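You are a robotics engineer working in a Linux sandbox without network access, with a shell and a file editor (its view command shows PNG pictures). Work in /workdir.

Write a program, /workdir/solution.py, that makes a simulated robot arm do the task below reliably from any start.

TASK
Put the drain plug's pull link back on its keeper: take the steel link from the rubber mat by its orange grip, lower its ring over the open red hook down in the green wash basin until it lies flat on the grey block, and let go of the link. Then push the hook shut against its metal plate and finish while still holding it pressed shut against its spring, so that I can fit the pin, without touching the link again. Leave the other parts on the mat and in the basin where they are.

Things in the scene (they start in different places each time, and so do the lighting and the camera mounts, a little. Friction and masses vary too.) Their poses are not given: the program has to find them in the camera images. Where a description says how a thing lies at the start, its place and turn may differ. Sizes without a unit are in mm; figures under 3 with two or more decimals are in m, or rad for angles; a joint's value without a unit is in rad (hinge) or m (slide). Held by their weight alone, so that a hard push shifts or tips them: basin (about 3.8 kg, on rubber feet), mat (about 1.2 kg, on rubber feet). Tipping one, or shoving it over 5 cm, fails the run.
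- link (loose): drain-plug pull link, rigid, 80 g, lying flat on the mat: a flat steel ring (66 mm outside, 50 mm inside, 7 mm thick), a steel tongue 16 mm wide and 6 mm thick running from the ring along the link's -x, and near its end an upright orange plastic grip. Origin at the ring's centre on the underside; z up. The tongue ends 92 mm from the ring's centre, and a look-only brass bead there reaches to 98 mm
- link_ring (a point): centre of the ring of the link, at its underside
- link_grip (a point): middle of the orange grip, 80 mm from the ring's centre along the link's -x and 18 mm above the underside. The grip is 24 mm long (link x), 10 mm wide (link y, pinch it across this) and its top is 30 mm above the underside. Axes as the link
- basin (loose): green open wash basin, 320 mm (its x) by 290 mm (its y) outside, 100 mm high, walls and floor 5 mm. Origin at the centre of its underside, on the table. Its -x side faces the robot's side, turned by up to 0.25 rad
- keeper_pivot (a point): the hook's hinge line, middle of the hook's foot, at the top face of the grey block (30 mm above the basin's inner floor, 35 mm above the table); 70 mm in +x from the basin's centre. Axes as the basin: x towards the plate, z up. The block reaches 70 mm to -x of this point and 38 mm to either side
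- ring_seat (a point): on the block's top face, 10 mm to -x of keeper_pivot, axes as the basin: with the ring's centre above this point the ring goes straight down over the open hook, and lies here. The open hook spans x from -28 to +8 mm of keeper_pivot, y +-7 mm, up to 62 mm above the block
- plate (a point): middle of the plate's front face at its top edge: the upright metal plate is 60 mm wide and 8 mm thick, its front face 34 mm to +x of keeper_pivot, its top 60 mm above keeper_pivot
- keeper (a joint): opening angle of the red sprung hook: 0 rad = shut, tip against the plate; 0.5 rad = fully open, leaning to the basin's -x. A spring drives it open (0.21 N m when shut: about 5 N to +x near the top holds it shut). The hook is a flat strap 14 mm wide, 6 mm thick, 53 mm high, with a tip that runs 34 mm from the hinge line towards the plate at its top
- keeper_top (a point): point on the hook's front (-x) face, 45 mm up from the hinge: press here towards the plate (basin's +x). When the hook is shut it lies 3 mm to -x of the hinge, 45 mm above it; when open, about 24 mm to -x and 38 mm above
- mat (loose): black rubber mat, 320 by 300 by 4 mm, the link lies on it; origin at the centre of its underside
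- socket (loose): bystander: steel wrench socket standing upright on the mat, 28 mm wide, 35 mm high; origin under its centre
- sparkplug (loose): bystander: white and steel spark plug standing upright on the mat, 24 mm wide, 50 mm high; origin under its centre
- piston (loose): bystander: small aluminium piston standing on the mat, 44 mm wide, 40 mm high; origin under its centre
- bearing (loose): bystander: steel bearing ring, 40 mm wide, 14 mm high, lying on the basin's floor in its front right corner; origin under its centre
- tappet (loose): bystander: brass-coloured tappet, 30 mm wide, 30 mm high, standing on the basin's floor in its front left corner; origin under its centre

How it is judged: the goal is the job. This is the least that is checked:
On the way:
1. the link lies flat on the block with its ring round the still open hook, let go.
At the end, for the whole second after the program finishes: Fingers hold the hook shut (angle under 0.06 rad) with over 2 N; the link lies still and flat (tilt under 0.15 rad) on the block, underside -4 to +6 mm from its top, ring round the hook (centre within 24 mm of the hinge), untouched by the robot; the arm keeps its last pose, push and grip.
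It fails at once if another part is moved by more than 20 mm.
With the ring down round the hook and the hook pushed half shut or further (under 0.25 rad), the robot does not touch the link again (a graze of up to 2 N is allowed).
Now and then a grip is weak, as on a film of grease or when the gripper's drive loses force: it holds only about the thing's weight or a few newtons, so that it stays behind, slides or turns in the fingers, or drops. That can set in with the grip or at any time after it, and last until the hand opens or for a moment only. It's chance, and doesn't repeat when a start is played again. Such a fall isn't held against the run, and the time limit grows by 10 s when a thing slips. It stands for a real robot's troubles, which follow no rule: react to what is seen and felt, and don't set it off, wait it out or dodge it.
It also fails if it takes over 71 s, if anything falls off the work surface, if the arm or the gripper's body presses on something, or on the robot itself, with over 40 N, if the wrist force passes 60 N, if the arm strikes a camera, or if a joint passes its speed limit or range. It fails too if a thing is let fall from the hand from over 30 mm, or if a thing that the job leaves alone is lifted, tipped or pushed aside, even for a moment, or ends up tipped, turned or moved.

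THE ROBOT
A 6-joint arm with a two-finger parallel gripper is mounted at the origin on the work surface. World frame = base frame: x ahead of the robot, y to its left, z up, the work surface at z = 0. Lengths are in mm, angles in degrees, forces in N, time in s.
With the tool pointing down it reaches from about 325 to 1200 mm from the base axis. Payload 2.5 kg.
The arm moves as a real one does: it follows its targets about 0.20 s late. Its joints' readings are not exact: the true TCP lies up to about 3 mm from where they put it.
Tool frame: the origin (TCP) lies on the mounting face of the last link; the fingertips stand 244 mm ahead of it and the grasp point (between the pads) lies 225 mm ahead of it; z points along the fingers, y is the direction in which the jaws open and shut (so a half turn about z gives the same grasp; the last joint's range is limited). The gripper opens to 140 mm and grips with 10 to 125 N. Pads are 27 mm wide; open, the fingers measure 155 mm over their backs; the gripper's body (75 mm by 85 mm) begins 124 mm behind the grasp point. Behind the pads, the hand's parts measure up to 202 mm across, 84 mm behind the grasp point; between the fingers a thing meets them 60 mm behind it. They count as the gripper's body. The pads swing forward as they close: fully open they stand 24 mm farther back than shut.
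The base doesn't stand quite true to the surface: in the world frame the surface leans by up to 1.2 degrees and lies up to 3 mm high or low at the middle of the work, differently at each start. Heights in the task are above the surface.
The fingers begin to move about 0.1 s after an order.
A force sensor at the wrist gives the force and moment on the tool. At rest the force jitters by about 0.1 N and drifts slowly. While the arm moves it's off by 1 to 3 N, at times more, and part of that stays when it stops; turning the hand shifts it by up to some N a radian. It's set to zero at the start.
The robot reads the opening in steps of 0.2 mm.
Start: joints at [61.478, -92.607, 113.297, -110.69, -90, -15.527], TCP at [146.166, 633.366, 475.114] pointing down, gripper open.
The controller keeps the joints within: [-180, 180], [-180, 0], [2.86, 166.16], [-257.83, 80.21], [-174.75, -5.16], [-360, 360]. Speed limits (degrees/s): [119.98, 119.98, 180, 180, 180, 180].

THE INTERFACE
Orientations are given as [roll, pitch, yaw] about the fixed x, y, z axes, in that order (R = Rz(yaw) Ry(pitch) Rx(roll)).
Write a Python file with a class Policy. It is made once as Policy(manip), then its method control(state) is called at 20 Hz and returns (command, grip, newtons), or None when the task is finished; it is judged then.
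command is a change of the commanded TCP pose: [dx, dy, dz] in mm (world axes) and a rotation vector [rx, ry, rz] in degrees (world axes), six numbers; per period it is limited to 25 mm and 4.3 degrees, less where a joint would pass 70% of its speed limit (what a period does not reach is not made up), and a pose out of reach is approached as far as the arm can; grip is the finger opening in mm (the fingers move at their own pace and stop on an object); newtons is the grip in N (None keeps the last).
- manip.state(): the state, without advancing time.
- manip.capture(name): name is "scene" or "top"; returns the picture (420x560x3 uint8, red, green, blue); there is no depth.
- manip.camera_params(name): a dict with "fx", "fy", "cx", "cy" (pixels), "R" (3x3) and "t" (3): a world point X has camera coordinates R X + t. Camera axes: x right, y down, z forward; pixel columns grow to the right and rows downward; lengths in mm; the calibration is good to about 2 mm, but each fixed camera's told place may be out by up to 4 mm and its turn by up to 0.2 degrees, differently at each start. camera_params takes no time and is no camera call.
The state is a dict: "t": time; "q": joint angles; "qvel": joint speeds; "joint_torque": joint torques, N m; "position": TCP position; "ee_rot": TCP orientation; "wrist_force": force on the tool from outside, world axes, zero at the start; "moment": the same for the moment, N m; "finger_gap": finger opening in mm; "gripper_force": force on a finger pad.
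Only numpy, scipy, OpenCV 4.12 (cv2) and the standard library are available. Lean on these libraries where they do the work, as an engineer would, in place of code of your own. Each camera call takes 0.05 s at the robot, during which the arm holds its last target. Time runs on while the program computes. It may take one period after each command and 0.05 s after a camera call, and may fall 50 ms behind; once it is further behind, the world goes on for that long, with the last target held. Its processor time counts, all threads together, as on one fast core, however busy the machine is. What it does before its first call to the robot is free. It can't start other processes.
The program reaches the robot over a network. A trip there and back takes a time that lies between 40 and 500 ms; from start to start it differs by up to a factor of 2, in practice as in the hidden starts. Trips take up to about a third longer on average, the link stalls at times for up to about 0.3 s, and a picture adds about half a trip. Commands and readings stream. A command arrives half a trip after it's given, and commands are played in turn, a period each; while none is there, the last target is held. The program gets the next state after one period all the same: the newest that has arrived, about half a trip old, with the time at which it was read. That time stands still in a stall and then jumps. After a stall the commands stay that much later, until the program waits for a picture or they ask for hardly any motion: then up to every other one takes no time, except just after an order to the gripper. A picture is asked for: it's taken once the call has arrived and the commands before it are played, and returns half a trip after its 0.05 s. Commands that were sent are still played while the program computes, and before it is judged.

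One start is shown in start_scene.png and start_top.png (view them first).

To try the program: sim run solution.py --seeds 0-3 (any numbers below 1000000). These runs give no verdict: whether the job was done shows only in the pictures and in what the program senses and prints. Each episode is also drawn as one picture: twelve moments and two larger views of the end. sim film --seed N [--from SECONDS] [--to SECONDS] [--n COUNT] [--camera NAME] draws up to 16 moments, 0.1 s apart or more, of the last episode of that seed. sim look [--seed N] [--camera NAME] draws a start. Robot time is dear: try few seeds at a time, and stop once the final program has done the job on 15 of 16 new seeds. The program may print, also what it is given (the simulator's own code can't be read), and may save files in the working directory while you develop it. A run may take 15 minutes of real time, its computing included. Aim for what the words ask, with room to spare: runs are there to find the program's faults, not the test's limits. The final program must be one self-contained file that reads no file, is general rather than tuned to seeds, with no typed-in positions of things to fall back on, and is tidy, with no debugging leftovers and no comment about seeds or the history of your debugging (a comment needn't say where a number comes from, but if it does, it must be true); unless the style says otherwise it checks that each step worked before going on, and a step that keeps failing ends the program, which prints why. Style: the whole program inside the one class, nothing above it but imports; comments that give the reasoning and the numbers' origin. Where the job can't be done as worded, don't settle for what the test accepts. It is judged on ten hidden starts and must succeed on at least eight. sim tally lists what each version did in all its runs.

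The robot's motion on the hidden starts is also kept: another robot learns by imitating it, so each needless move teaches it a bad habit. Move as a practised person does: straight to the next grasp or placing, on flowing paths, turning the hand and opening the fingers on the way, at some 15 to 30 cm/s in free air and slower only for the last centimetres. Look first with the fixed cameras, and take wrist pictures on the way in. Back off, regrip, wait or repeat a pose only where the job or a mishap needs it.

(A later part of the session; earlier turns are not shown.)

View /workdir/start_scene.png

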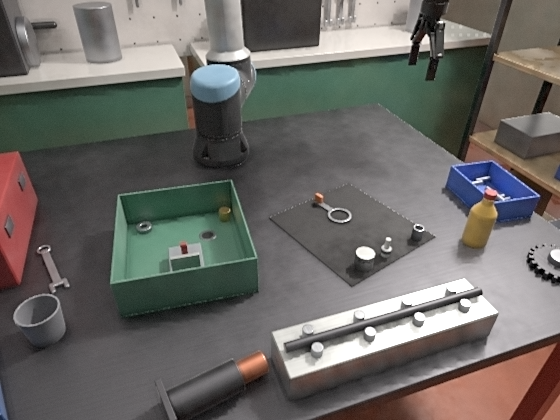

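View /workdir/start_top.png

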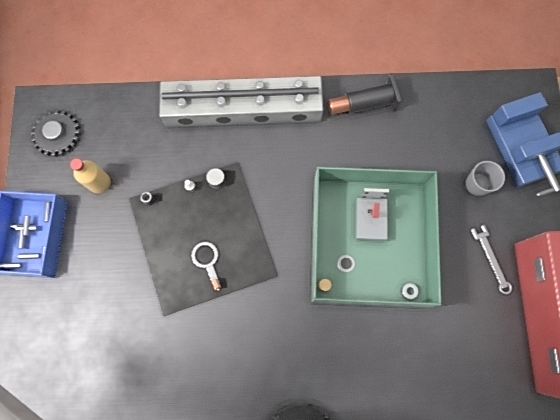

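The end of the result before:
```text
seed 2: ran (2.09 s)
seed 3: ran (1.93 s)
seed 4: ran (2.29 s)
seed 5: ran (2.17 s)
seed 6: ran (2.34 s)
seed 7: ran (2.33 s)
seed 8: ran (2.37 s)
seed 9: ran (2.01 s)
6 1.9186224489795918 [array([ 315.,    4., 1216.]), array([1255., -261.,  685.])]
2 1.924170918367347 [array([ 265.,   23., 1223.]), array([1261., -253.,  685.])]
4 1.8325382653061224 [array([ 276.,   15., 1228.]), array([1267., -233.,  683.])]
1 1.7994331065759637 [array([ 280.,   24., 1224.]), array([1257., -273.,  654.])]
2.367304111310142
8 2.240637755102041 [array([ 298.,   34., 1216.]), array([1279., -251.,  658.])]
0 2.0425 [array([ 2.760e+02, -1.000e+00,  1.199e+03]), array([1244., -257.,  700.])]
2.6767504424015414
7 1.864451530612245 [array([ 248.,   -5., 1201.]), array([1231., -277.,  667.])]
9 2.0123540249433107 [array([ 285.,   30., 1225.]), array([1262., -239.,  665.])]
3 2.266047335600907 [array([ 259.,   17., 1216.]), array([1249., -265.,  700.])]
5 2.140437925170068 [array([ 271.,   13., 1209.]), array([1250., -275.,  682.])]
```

```bash
cd /workdir; cat > dev/col.py <<'E'
import cv2,numpy as np
rows=[]
for c in ('top',):
  ims=[]
  for s in range(24):
    im=cv2.imread(f'dev/look/{c}_{s}.png'); f=im.astype(int); b,g,r=f[...,0],f[...,1],f[...,2]
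    o=(r-b>45)&(g-b>12)&(r-g>18)
    gr=(g-r>12)&(g-b>5)
    v=im//3; v[o]=(0,128,255); v[gr]=(0,200,0)
    ims.append(v[60:340,60:520])
  cv2.imwrite('dev/z.png',np.vstack([np.hstack(ims[i*4:i*4+4]) for i in range(6)]))
E
python3 dev/col.py
```

View /workdir/dev/z.png

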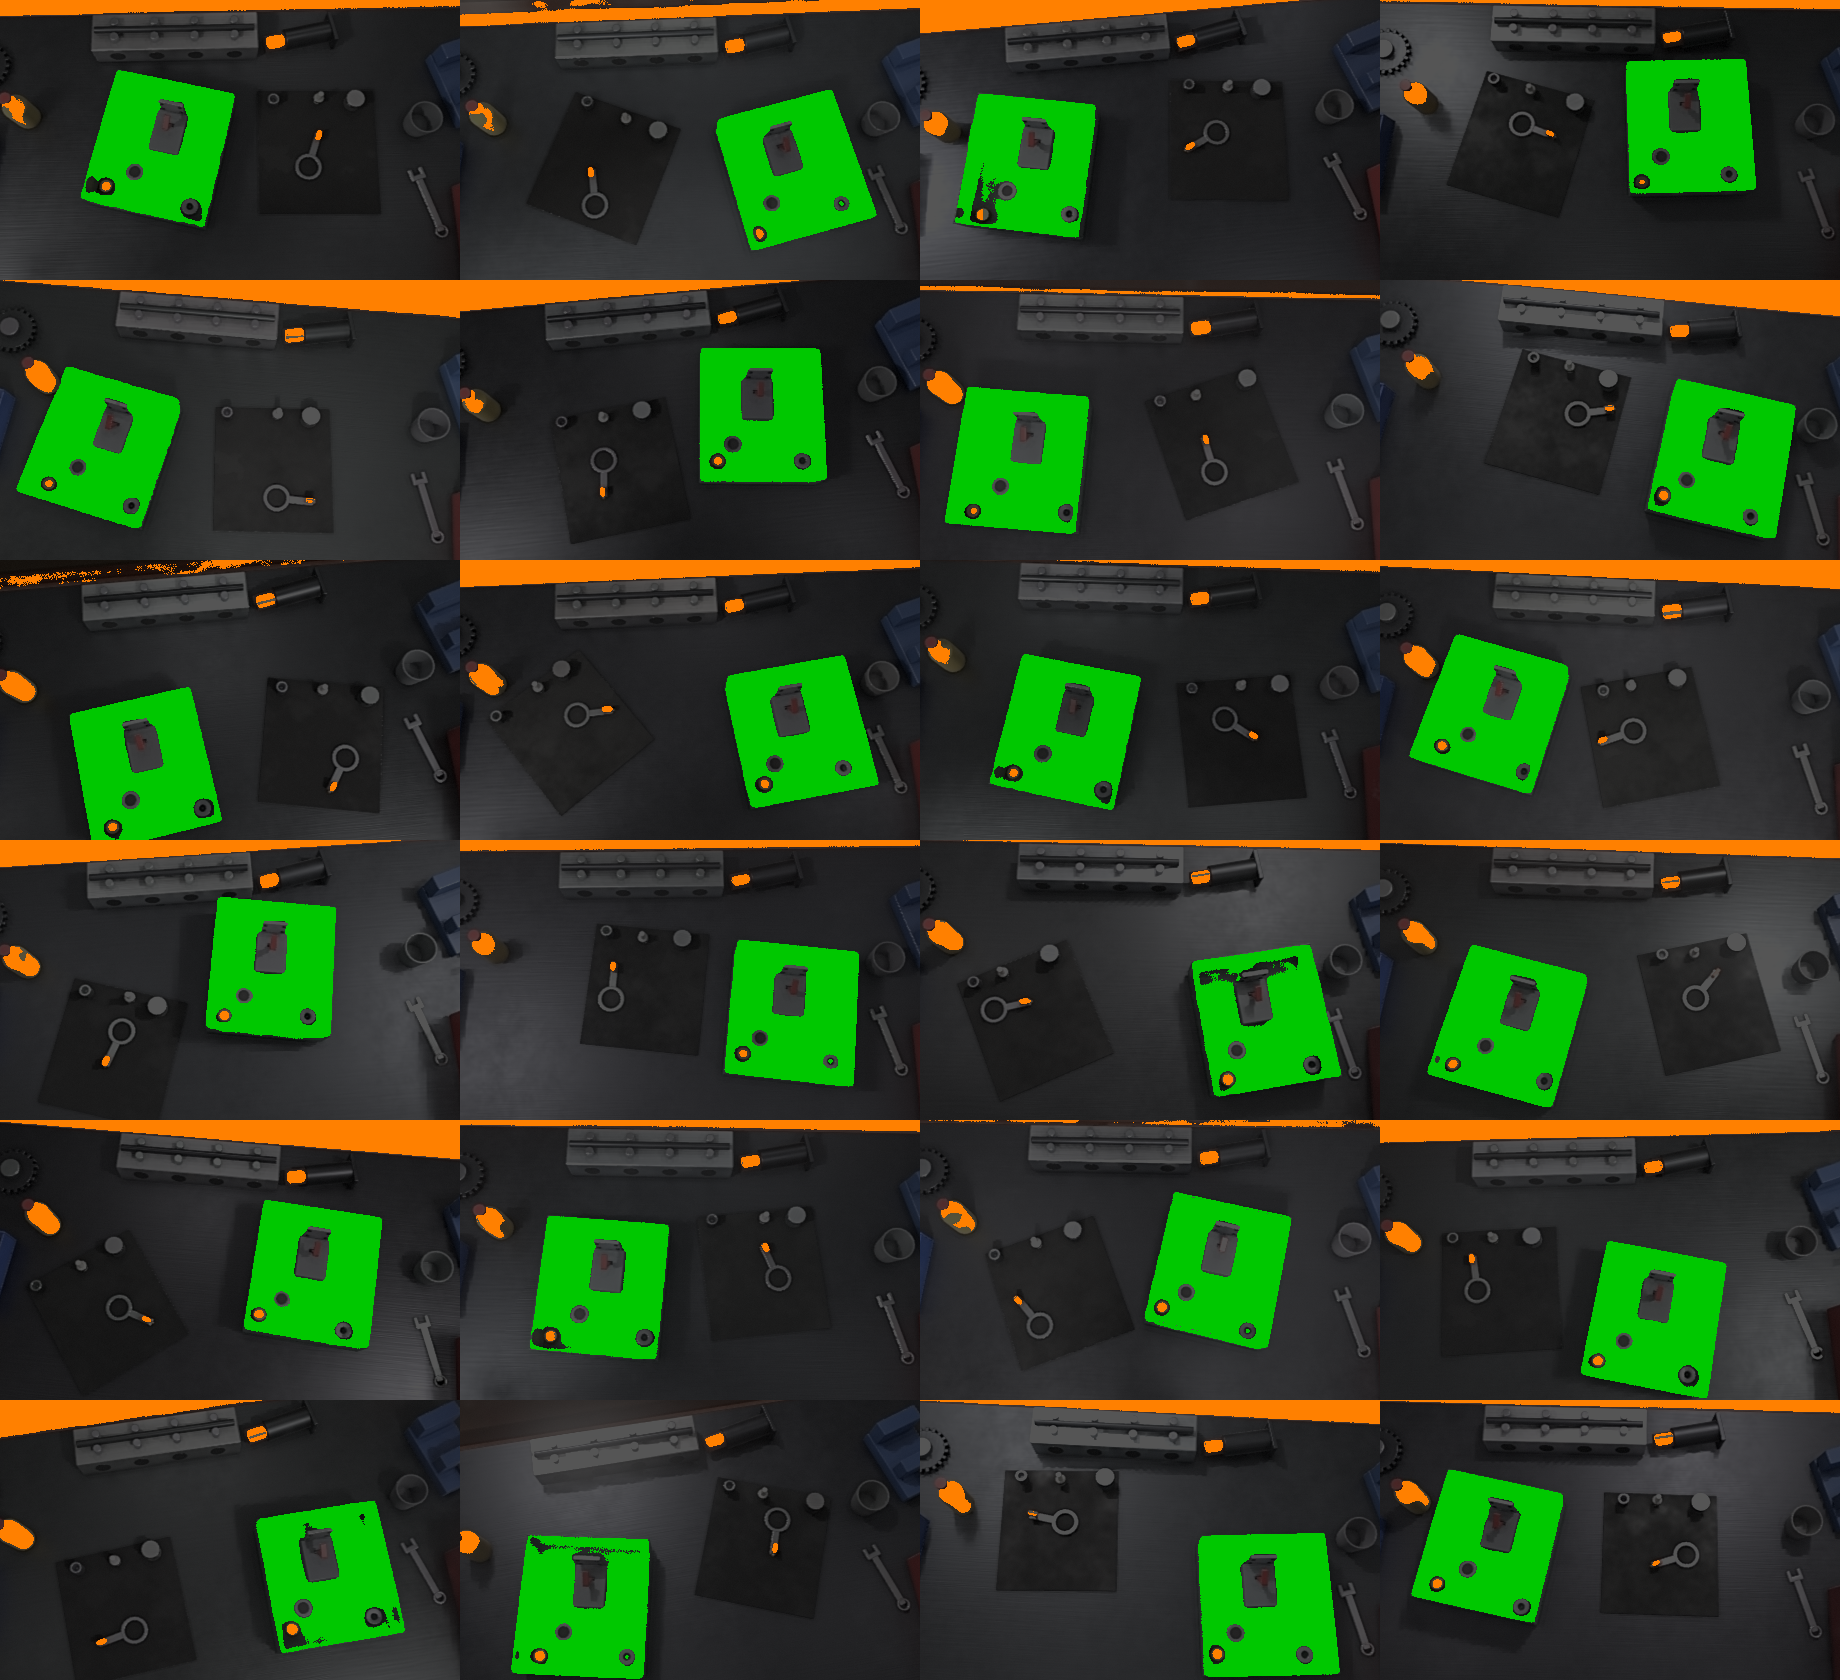

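```bash
cd /workdir; cat > dev/vis.py <<'E'
import numpy as np
import cv2
from scipy.optimize import least_squares
from scipy.spatial.transform import Rotation

class V:
    def __init__(self):
        a=np.linspace(-np.pi,np.pi,32,endpoint=False); a=a[np.abs(a)<2.7]
        rad=np.c_[np.cos(a),np.sin(a),0*a]
        tx=np.linspace(-58,-40,5)
        self.link_bands=(np.r_[29*rad+[0,0,7],np.c_[tx,0*tx,0*tx+6]], np.r_[4*rad,np.tile([0,8.,0],(5,1))],
                         np.r_[np.cross([0,0,1],rad),np.tile([1.,0,0],(5,1))])
        s=np.linspace(-.9,.9,14)[:,None]; P=[];A=[];T=[]
        for n,t in (([157.5,0,0],[0,142.5,0]),([0,142.5,0],[157.5,0,0])):
            n,t=np.array(n),np.array(t)
            for g in (-1,1):
                P.append(g*n+s*t+[0,0,100]);A.append(0*s+2.5*n/np.linalg.norm(n));T.append(0*s+t/np.linalg.norm(t))
        self.rim_bands=tuple(np.vstack(x) for x in (P,A,T))
    @staticmethod
    def rot(yaw,pitch=0,roll=0):
        return Rotation.from_euler('ZYX',np.stack(np.broadcast_arrays(yaw,pitch,roll),-1),degrees=True).as_matrix()
    @staticmethod
    def project(cam,X):
        c=X@cam['R'].T+cam['t']
        return c[...,:2]/c[...,2:]*[cam['fx'],cam['fy']]+[cam['cx'],cam['cy']]
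    @staticmethod
    def sample(img,uv):
        return cv2.remap(img,uv.astype(np.float32),None,cv2.INTER_LINEAR,borderMode=cv2.BORDER_REPLICATE)
    def plan_view(self,cam,img,z):
        g=np.stack(np.meshgrid(np.arange(250,1000,2.),np.arange(-620,620,2.),[z],indexing='ij'),-1)[:,:,0]
        return self.sample(img,self.project(cam,g)),g
    def band_score(self,cam,gray,bands,R,p):
        P,A,_=bands
        out=A*(1+4/np.linalg.norm(A,axis=1,keepdims=True))
        on,a,b=(self.sample(gray,self.project(cam,X@R.transpose(0,2,1)+p[:,None])) for X in (P,P+out,P-out))
        return np.tanh(np.minimum(on-a,on-b)/20)
    def measure(self,cam,gray,bands,R,p,reach):
        P,A,T=bands
        u,ua,ut=(self.project(cam,X@R.T+p) for X in (P,P+A,P+T))
        t=ut-u; n=t[:,::-1]*[1,-1]/np.linalg.norm(t,axis=1,keepdims=True)
        half=np.maximum(np.abs(((ua-u)*n).sum(1)),.9)[:,None]
        s=np.arange(-reach,reach+.01,.1)
        at=lambda d:self.sample(gray,u[:,None]+d[...,None]*n[:,None])
        up=at(s-half+.6)-at(s-half-.6); dn=at(s+half-.6)-at(s+half+.6)
        r=np.sqrt(np.maximum(up,0)*np.maximum(dn,0))
        k=r.argmax(1); w=np.clip(r.max(1)/15,0,1)*(k>0)*(k<len(s)-1)
        return u+s[k,None]*n,n,w
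    def rough_basin(self,cam,img):
        v,g=self.plan_view(cam,img,100.); v=v.astype(int)
        m=((v[...,1]-v[...,0]>10)&(v[...,1]-v[...,2]>4)).astype(np.uint8)
        m=cv2.morphologyEx(m,cv2.MORPH_OPEN,np.ones((3,3)))
        c=max(cv2.findContours(m,cv2.RETR_EXTERNAL,cv2.CHAIN_APPROX_SIMPLE)[0],key=cv2.contourArea)[:,0]
        ctr,size,ang=cv2.minAreaRect(g[c[:,1],c[:,0],:2].astype(np.float32))
        return np.array([*ctr,(ang+45)%90-45]),size
    def rough_link(self,cam,gray,z):
        v,g=self.plan_view(cam,gray,z+7)
        r=2*np.hypot(*np.mgrid[-20:21,-20:21])
        m=cv2.matchTemplate(v,np.clip((5-np.abs(r-29))/2,0,1).astype(np.float32),cv2.TM_CCOEFF_NORMED)
        peaks=np.argwhere(m==cv2.dilate(m,np.ones((9,9))))
        peaks=peaks[np.argsort(-m[tuple(peaks.T)])[:6]]+20
        yaw=np.tile(np.arange(0,360,3.),len(peaks)); p=np.repeat(g[tuple(peaks.T)]-[0,0,7],120,0)
        s=self.band_score(cam,gray,self.link_bands,self.rot(yaw),p).mean(1)
        k=s.argmax()
        return np.array([*p[k,:2],yaw[k]]),s.reshape(-1,120).max(1)
    def survey(self,cams,imgs):
        grays=[cv2.cvtColor(i,cv2.COLOR_RGB2GRAY).astype(np.float32) for i in imgs]
        b,size=self.rough_basin(cams[0],imgs[0]); l,sc=self.rough_link(cams[0],grays[0],4.)
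        mid=(b[:2]+l[:2])/2
        sigma=np.r_[3,.6,.6,[2.5]*3,[.12]*3,[2.5]*3,[.12]*3]
        def unpack(x):
            lean=Rotation.from_rotvec([x[7],x[8],0],degrees=True).as_matrix()
            poses=[(lean@self.rot(q[2]),lean@np.r_[q[:2]-mid,h]+np.r_[mid,x[6]]) for q,h in((x[:3],0),(x[3:6],4))]
            cs=[]
            for c,e in zip(cams,x[9:].reshape(2,6)):
                D=Rotation.from_rotvec(e[3:],degrees=True).as_matrix()
                cs.append(dict(c,R=D@c['R'],t=D@(c['t']+e[:3])))
            return poses,cs
        x=np.r_[b,l,np.zeros(15)]
        models=(self.rim_bands,self.link_bands)
        for use,reach in (((0,),4),((0,1),4),((0,1),2),((0,1),1.5)):
            poses,cs=unpack(x)
            obs=[(i,j,self.measure(cs[i],grays[i],models[j],*poses[j],reach)) for i in use for j in(0,1)]
            def res(x):
                poses,cs=unpack(x)
                r=np.concatenate([w*((self.project(cs[i],models[j][0]@poses[j][0].T+poses[j][1])-u)*n).sum(1)/.4 for i,j,(u,n,w) in obs])
                return np.r_[np.sign(r)*np.sqrt(np.log1p(r*r)),x[6:]/sigma]
            f=least_squares(res,x,method='lm',max_nfev=130,ftol=1e-3); x=f.x
        self.dbg=(obs,f,size,sc)
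        return unpack(x),x
if __name__=='__main__':
    import pickle,time
    np.set_printoptions(precision=2,suppress=True,linewidth=200)
    v=V();tiles=[]
    for s in range(10):
        d=pickle.load(open(f'dev/s{s}.pkl','rb'));t=time.process_time()
        ims=[d['top'],d['scene']]
        (poses,cs),x=v.survey([d['top_p'],d['scene_p']],ims)
        obs,f,size,sc=v.dbg
        print(s,round(time.process_time()-t,2),x,np.array(size),sc)
        row=[]
        for i,j,(u,n,w) in obs:
            P=(v.rim_bands,v.link_bands)[j][0]@poses[j][0].T+poses[j][1]
            r=((v.project(cs[i],P)-u)*n).sum(1); print('   ',i,j,w.mean().round(2),np.median(np.abs(r[w>.5])).round(2),end='')
            if j==0:
                H=np.array([[70-70,38,35],[0,-38,35],[104,30,95],[104,-30,95],[112,30,95],[112,-30,95],[74.4,7,97.8],[74.4,-7,97.8],[42,7,80],[42,-7,80.]])
            else: H=np.array([[-92,5,30],[-92,-5,30],[-68,5,30],[-68,-5,30.]]); H=np.r_[H,v.link_bands[0]]
            uv=v.project(cs[i],H@poses[j][0].T+poses[j][1]); c=((uv.max(0)+uv.min(0))/2).astype(int)-32
            im=cv2.resize(ims[i][c[1]:c[1]+64,c[0]:c[0]+64,::-1],None,fx=6,fy=6,interpolation=cv2.INTER_CUBIC)
            for q in uv: cv2.circle(im,tuple(((q-c+.5)*6).astype(int)),2,(255,0,0),-1)
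            row.append(im)
        print(); tiles.append(np.hstack(row))
    cv2.imwrite('dev/z.png',np.vstack(tiles[:5]))
E
OMP_NUM_THREADS=1 python3 dev/vis.py
```

View /workdir/dev/z.png

```text
0 0.11 [ 556.87  153.99  -13.99  515.53 -207.47  159.87    2.28    0.87    0.03   -0.56   -1.6     1.89    0.05   -0.01   -0.03   -1.18   -3.45   -0.62    0.13    0.01   -0.03] [297.83 329.36] [1.   0.29 0.17 0.26 0.27 0.16]
    0 0 0.97 0.18    0 1 1.0 0.12    1 0 0.93 0.15    1 1 1.0 0.19
1 0.12 [ 494.26 -250.73   12.88  434.3   237.56  184.89   -0.2    -0.05    0.8    -1.94    1.99   -0.2    -0.07   -0.1     0.02   -1.13    1.43   -2.1    -0.01   -0.08    0.02] [323.65 305.51] [1.   0.35 0.39 0.23 0.14 0.32]
    0 0 0.95 0.19    0 1 1.0 0.11    1 0 0.96 0.14    1 1 1.0 0.1
2 0.11 [ 537.68  286.45  -11.86  591.95 -188.    295.44    0.86    0.92   -0.09    1.16   -2.38   -2.6     0.1     0.06    0.07    0.74    0.71    3.07   -0.04   -0.01   -0.07] [299.94 324.83] [1.   0.06 0.07 0.38 0.14 0.02]
    0 0 0.91 0.19    0 1 1.0 0.12    1 0 0.98 0.08    1 1 1.0 0.19
3 0.11 [ 592.   -168.34    2.43  607.56  248.86   68.79   -1.57    0.     -0.93   -0.21   -1.7    -1.64    0.07    0.14    0.04   -0.68    1.65    2.81   -0.06    0.01   -0.15] [331.81 296.4 ] [1.   0.34 0.27 0.23 0.29 0.21]
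    0 0 1.0 0.18    0 1 1.0 0.09    1 0 1.0 0.13    1 1 1.0 0.14
4 0.11 [ 488.29  316.78  -12.15  407.31 -119.54   87.93    1.71   -0.18    0.56   -0.72   -0.36    2.09    0.04   -0.03    0.04   -1.04   -2.77   -1.52    0.15   -0.09   -0.  ] [310.66 327.14] [ 1.    0.23  0.38 -0.01  0.2   0.09]
    0 0 0.98 0.2    0 1 1.0 0.1    1 0 0.94 0.12    1 1 1.0 0.1
5 0.1 [ 564.71 -183.57   -6.27  502.08  210.6   356.54   -0.85    0.72    0.01   -1.59    0.83    2.08   -0.09    0.02    0.04   -1.43   -0.82   -1.6     0.02   -0.03   -0.14] [293.31 330.19] [1.   0.2  0.23 0.38 0.06 0.03]
    0 0 1.0 0.22    0 1 1.0 0.12    1 0 0.98 0.13    1 1 1.0 0.08
6 0.09 [ 477.04  294.22   -3.58  467.47 -173.12  196.54    0.88    0.38    0.7     0.22    0.01   -0.64    0.01    0.02    0.01    0.25    0.04   -0.02    0.05    0.01   -0.01] [300.3  324.07] [1.   0.12 0.45 0.19 0.22 0.26]
    0 0 0.98 0.17    0 1 1.0 0.13    1 0 0.94 0.1    1 1 0.97 0.12
7 0.11 [ 509.92 -251.98   -7.83  600.29  104.05  102.58   -0.28    0.77   -0.52    1.77   -0.94    1.55    0.05   -0.     -0.01    0.94   -2.07    0.89    0.04    0.04    0.04] [293.9  326.53] [1.   0.25 0.1  0.   0.19 0.25]
    0 0 1.0 0.18    0 1 1.0 0.12    1 0 0.99 0.13    1 1 1.0 0.19
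8 0.1 [ 426.82  192.      8.16  412.08 -296.42  326.85   -0.85    0.05    0.32    1.11   -0.43   -1.88    0.01    0.01    0.02    1.08    1.88    1.7    -0.08    0.01    0.03] [324.98 294.94] [1.   0.16 0.11 0.12 0.13 0.02]
    0 0 1.0 0.12    0 1 1.0 0.1    1 0 0.98 0.1    1 1 1.0 0.12
9 0.11 [ 491.3  -264.41    7.84  571.    284.3    94.57   -0.64   -0.26    0.5    -0.29   -1.73    0.84    0.08    0.03   -0.03   -0.87   -0.99    1.37    0.07    0.     -0.01] [322.73 308.02] [1.   0.21 0.27 0.11 0.23 0.26]
    0 0 1.0 0.15    0 1 1.0 0.16    1 0 0.86 0.09    1 1 1.0 0.12
```

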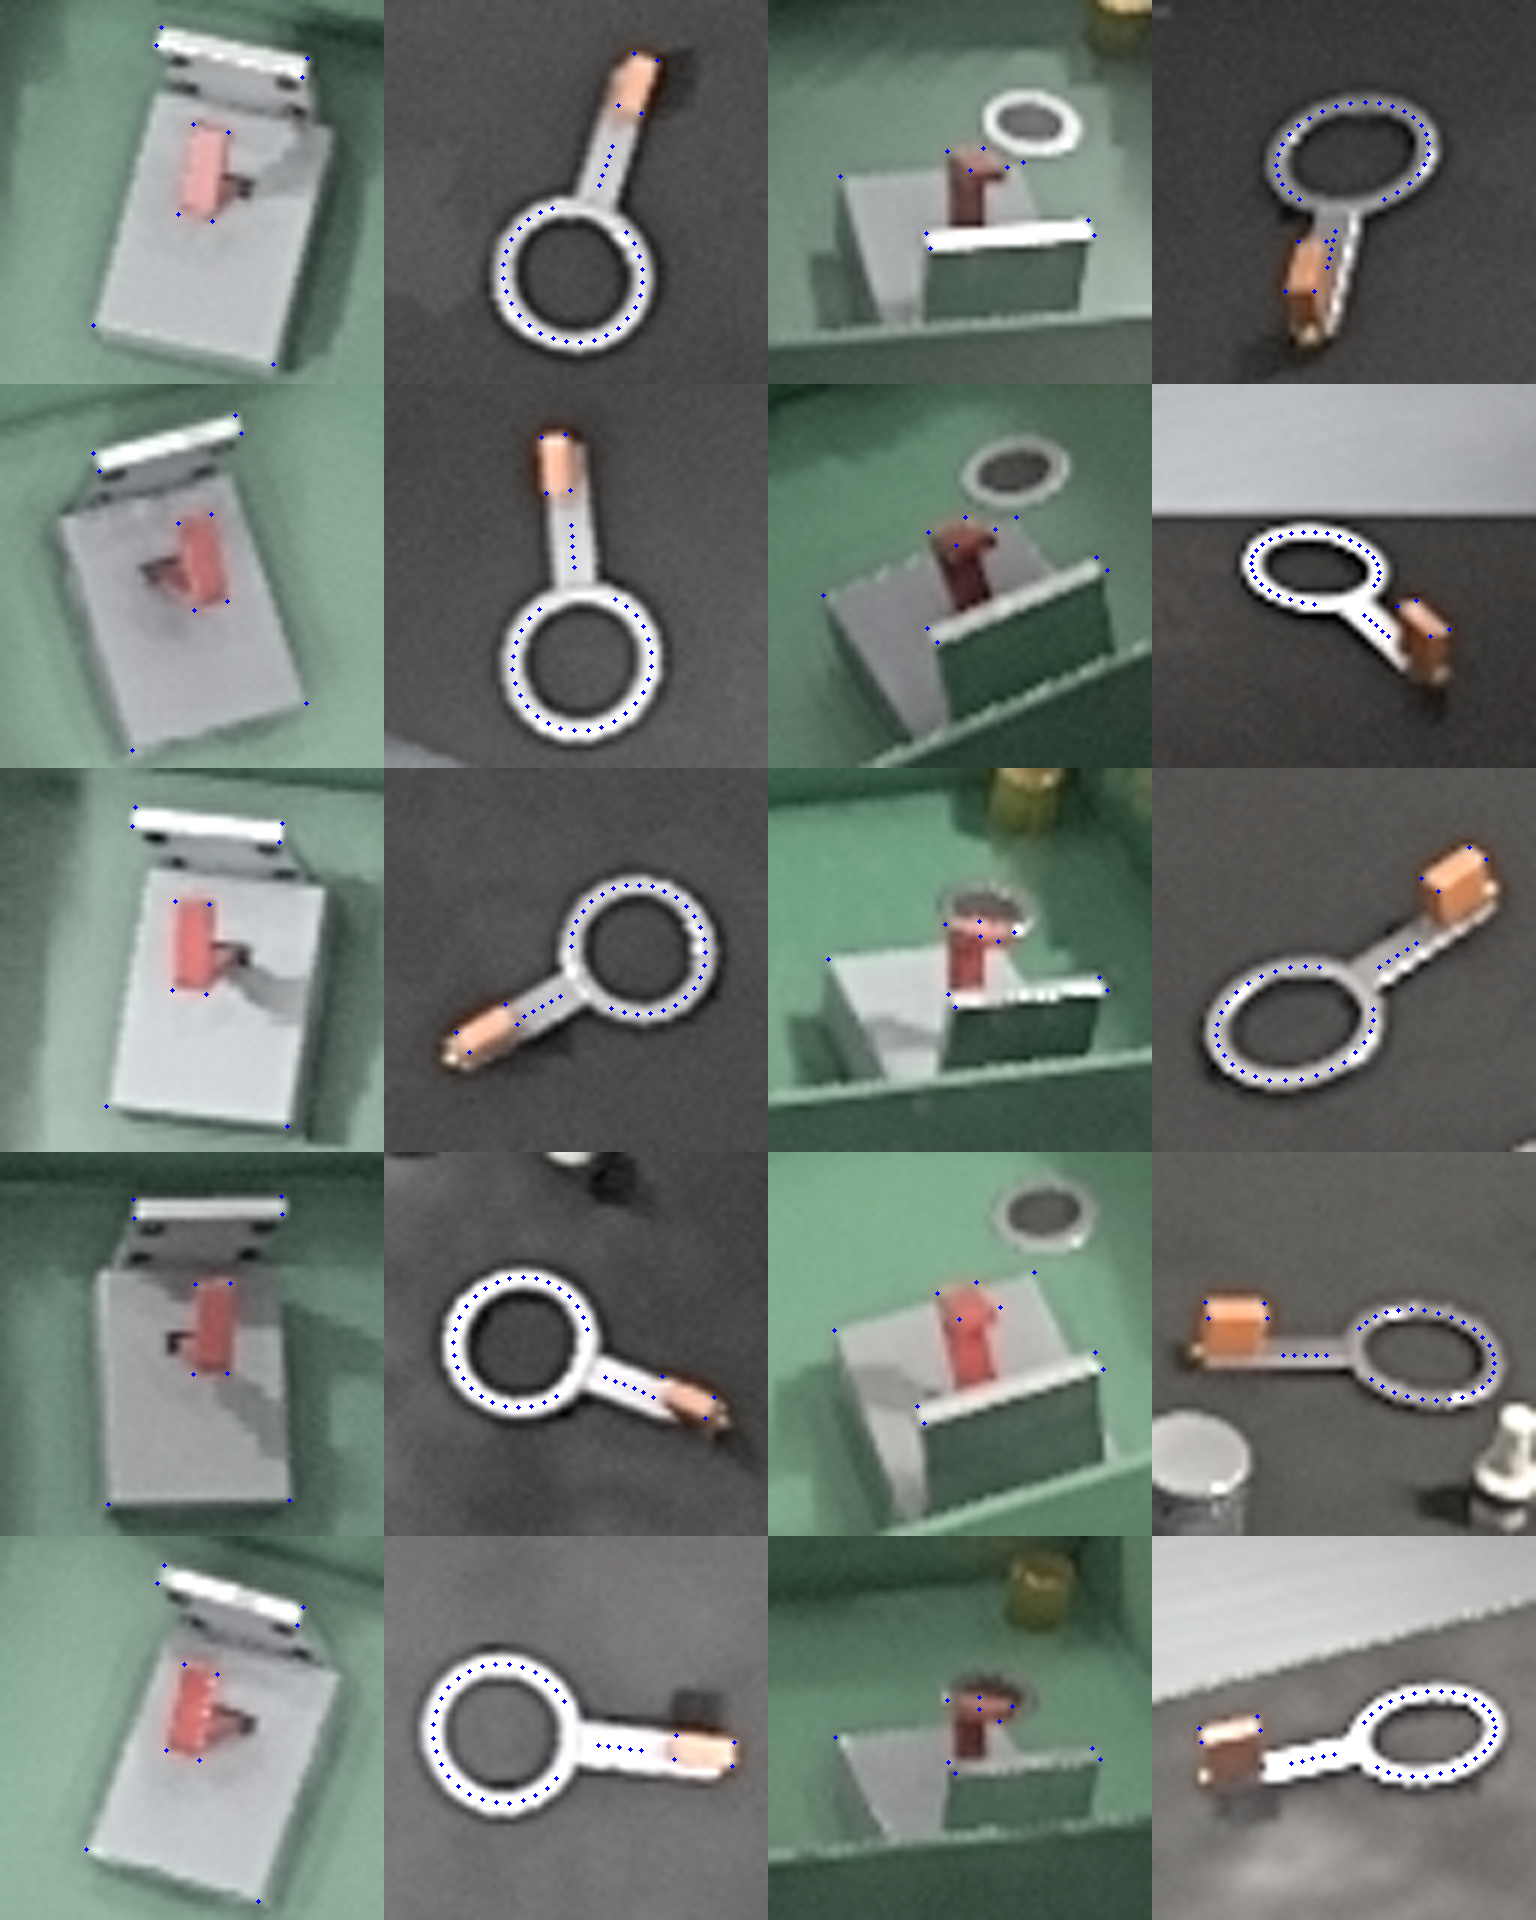

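```bash
cd /workdir; python3 - <<'E'
src=open('dev/vis.py').read().split("if __name__")[0]
src+='''
import pickle
class Policy(V):
    def __init__(self,m):
        V.__init__(self); self.m=m; self.log=[]; self.pics=[]; self.tag=''
        self.s=m.state(); self.cmd=np.r_[self.s['position']-[0,0,244],self.s['ee_rot'][2]]
        self.gap=140; self.N=40; self.job=self.run()
    def control(self,s):
        self.s=s
        try: p=next(self.job)
        except StopIteration:
            pickle.dump((self.log,self.pics,self.poses,self.cs),open('/workdir/dev/p_%d.pkl'%self.poses[0][1][0],'wb')); return None
        d=p-self.cmd; self.cmd=p.copy(); self.log.append((self.tag,s,p.copy(),self.gap))
        return [*d[:3],0,0,d[3]],self.gap,self.N
    def snap(self):
        self.pics.append((self.tag,self.m.capture('top'),self.m.capture('scene'),self.m.state()))
    def wait(self,n):
        for _ in range(n): yield self.cmd
    def move(self,pts,v=250):
        pts=[self.cmd]+[np.array(p,float) for p in pts]
        for a,b in zip(pts,pts[1:]):
            T=max(np.linalg.norm((b-a)[:3])/v,abs(b-a)[3]/55,.4); n=int(T*20)+1
            for k in range(1,n+1):
                u=k/n; yield a+(b-a)*(3*u*u-2*u**3)
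    def run(self):
        m=self.m; names=('top','scene')
        (self.poses,self.cs),x=self.survey([m.camera_params(n) for n in names],[m.capture(n) for n in names])
        (Rb,pb),(Rl,pl)=self.poses; print(x.round(1),m.state()['t'])
        yl,yb=x[5],x[2]
        y0=self.cmd[3]+(yl-self.cmd[3]+90)%180-90; y1=y0+(yb-yl+180)%360-180
        g=pl+Rl@[-80,0,13]
        self.gap=40; self.tag='go'
        yield from self.move([[*g[:2],150,y0],[*g,y0]],200)
        yield from self.wait(6); self.gap=0; self.tag='close'
        yield from self.wait(30); self.tag='lift'
        yield from self.move([[*g[:2],140,y0]],150); yield from self.wait(16); self.snap()
        B=lambda x,y,z:np.r_[pb+Rb@[70+x,y,35+z],y1]
        self.tag='carry'; a=B(-88,0,13+75)
        yield from self.move([[*a[:2],140,y1],a],200); yield from self.wait(16); self.snap()
        self.tag='down'; f0=self.s['wrist_force']
        yield from self.move([B(-88,0,13+52),B(-93,0,13+42),B(-90,0,13+8)],40)
        self.tag='touch'; yield from self.wait(10); f0=self.s['wrist_force']
        for k in range(70):
            if (self.s['wrist_force']-f0)[2]>4: break
            yield self.cmd-[0,0,.25,0]
        yield from self.wait(16); self.tag='open'; self.gap=30
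        yield from self.wait(20); self.snap(); self.tag='up'
        yield from self.move([B(-90,0,42),B(-55,0,42)],80); self.gap=0
        yield from self.wait(20);self.snap()
        yield from self.move([B(-55,0,35)],80); self.tag='push'; yield from self.wait(10); f0=self.s['wrist_force']
        for k in range(200):
            if -(self.s['wrist_force']-f0)@Rb[:,0]>9: break
            yield self.cmd+np.r_[Rb[:,0]*.3,0]
        self.tag='hold'; yield from self.wait(30); self.snap()
'''
open('dev/proto.py','w').write(src)
E
sim run dev/proto.py --seeds 0-2; ls dev pics; python3 -c "import matplotlib"
```

```text
seed 0: ran (37.65 s, 0.06 s of it while the program computed)
  peaks (forces smoothed over 0.04 s; joint_speed as a share of its limit): {'wrist_N': 50.55, 'joint_speed': 0.54}
  printed:
    [ 5.566e+02  1.542e+02 -1.400e+01  5.154e+02 -2.072e+02  1.596e+02
      2.000e+00  9.000e-01  1.000e-01 -4.000e-01 -1.700e+00  2.100e+00
      0.000e+00 -0.000e+00 -0.000e+00 -1.100e+00 -3.600e+00 -5.000e-01
      1.000e-01 -0.000e+00 -0.000e+00] 0.6667
seed 1: ran (35.2 s, 0.09 s of it while the program computed)
  peaks (forces smoothed over 0.04 s; joint_speed as a share of its limit): {'wrist_N': 49.8, 'joint_speed': 0.3}
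  printed:
    [ 4.942e+02 -2.508e+02  1.290e+01  4.343e+02  2.373e+02  1.849e+02
     -1.000e-01 -0.000e+00  8.000e-01 -2.000e+00  1.900e+00 -4.000e-01
     -1.000e-01 -1.000e-01  0.000e+00 -1.200e+00  1.500e+00 -2.100e+00
     -0.000e+00 -1.000e-01  0.000e+00] 0.6583
seed 2: ran (36.7 s, 0.07 s of it while the program computed)
  peaks (forces smoothed over 0.04 s; joint_speed as a share of its limit): {'wrist_N': 51.03, 'joint_speed': 0.34}
  printed:
    [ 5.376e+02  2.864e+02 -1.190e+01  5.919e+02 -1.880e+02  2.956e+02
      9.000e-01  9.000e-01 -1.000e-01  1.200e+00 -2.400e+00 -2.600e+00
      1.000e-01  1.000e-01  1.000e-01  8.000e-01  7.000e-01  3.100e+00
     -0.000e+00 -0.000e+00 -1.000e-01] 0.75
seed 0 drawn, picture: /workdir/pics/film_13_0.png
seed 1 drawn, picture: /workdir/pics/film_13_1.png
seed 2 drawn, picture: /workdir/pics/film_13_2.png
3 run
dev:
col.py
grab.py
look
m_scene.png
m_top.png
p_494.pkl
p_537.pkl
p_556.pkl
proto.py
s0.pkl
s1.pkl
s2.pkl
s3.pkl
s4.pkl
s5.pkl
s6.pkl
s7.pkl
s8.pkl
s9.pkl
vis.py
z.png

pics:
film_13_0.png
film_13_1.png
film_13_2.png
look_1.png
look_2.png
Traceback (most recent call last):
  File "<string>", line 1, in <module>
    import matplotlib
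ModuleNotFoundError: No module named 'matplotlib'
```

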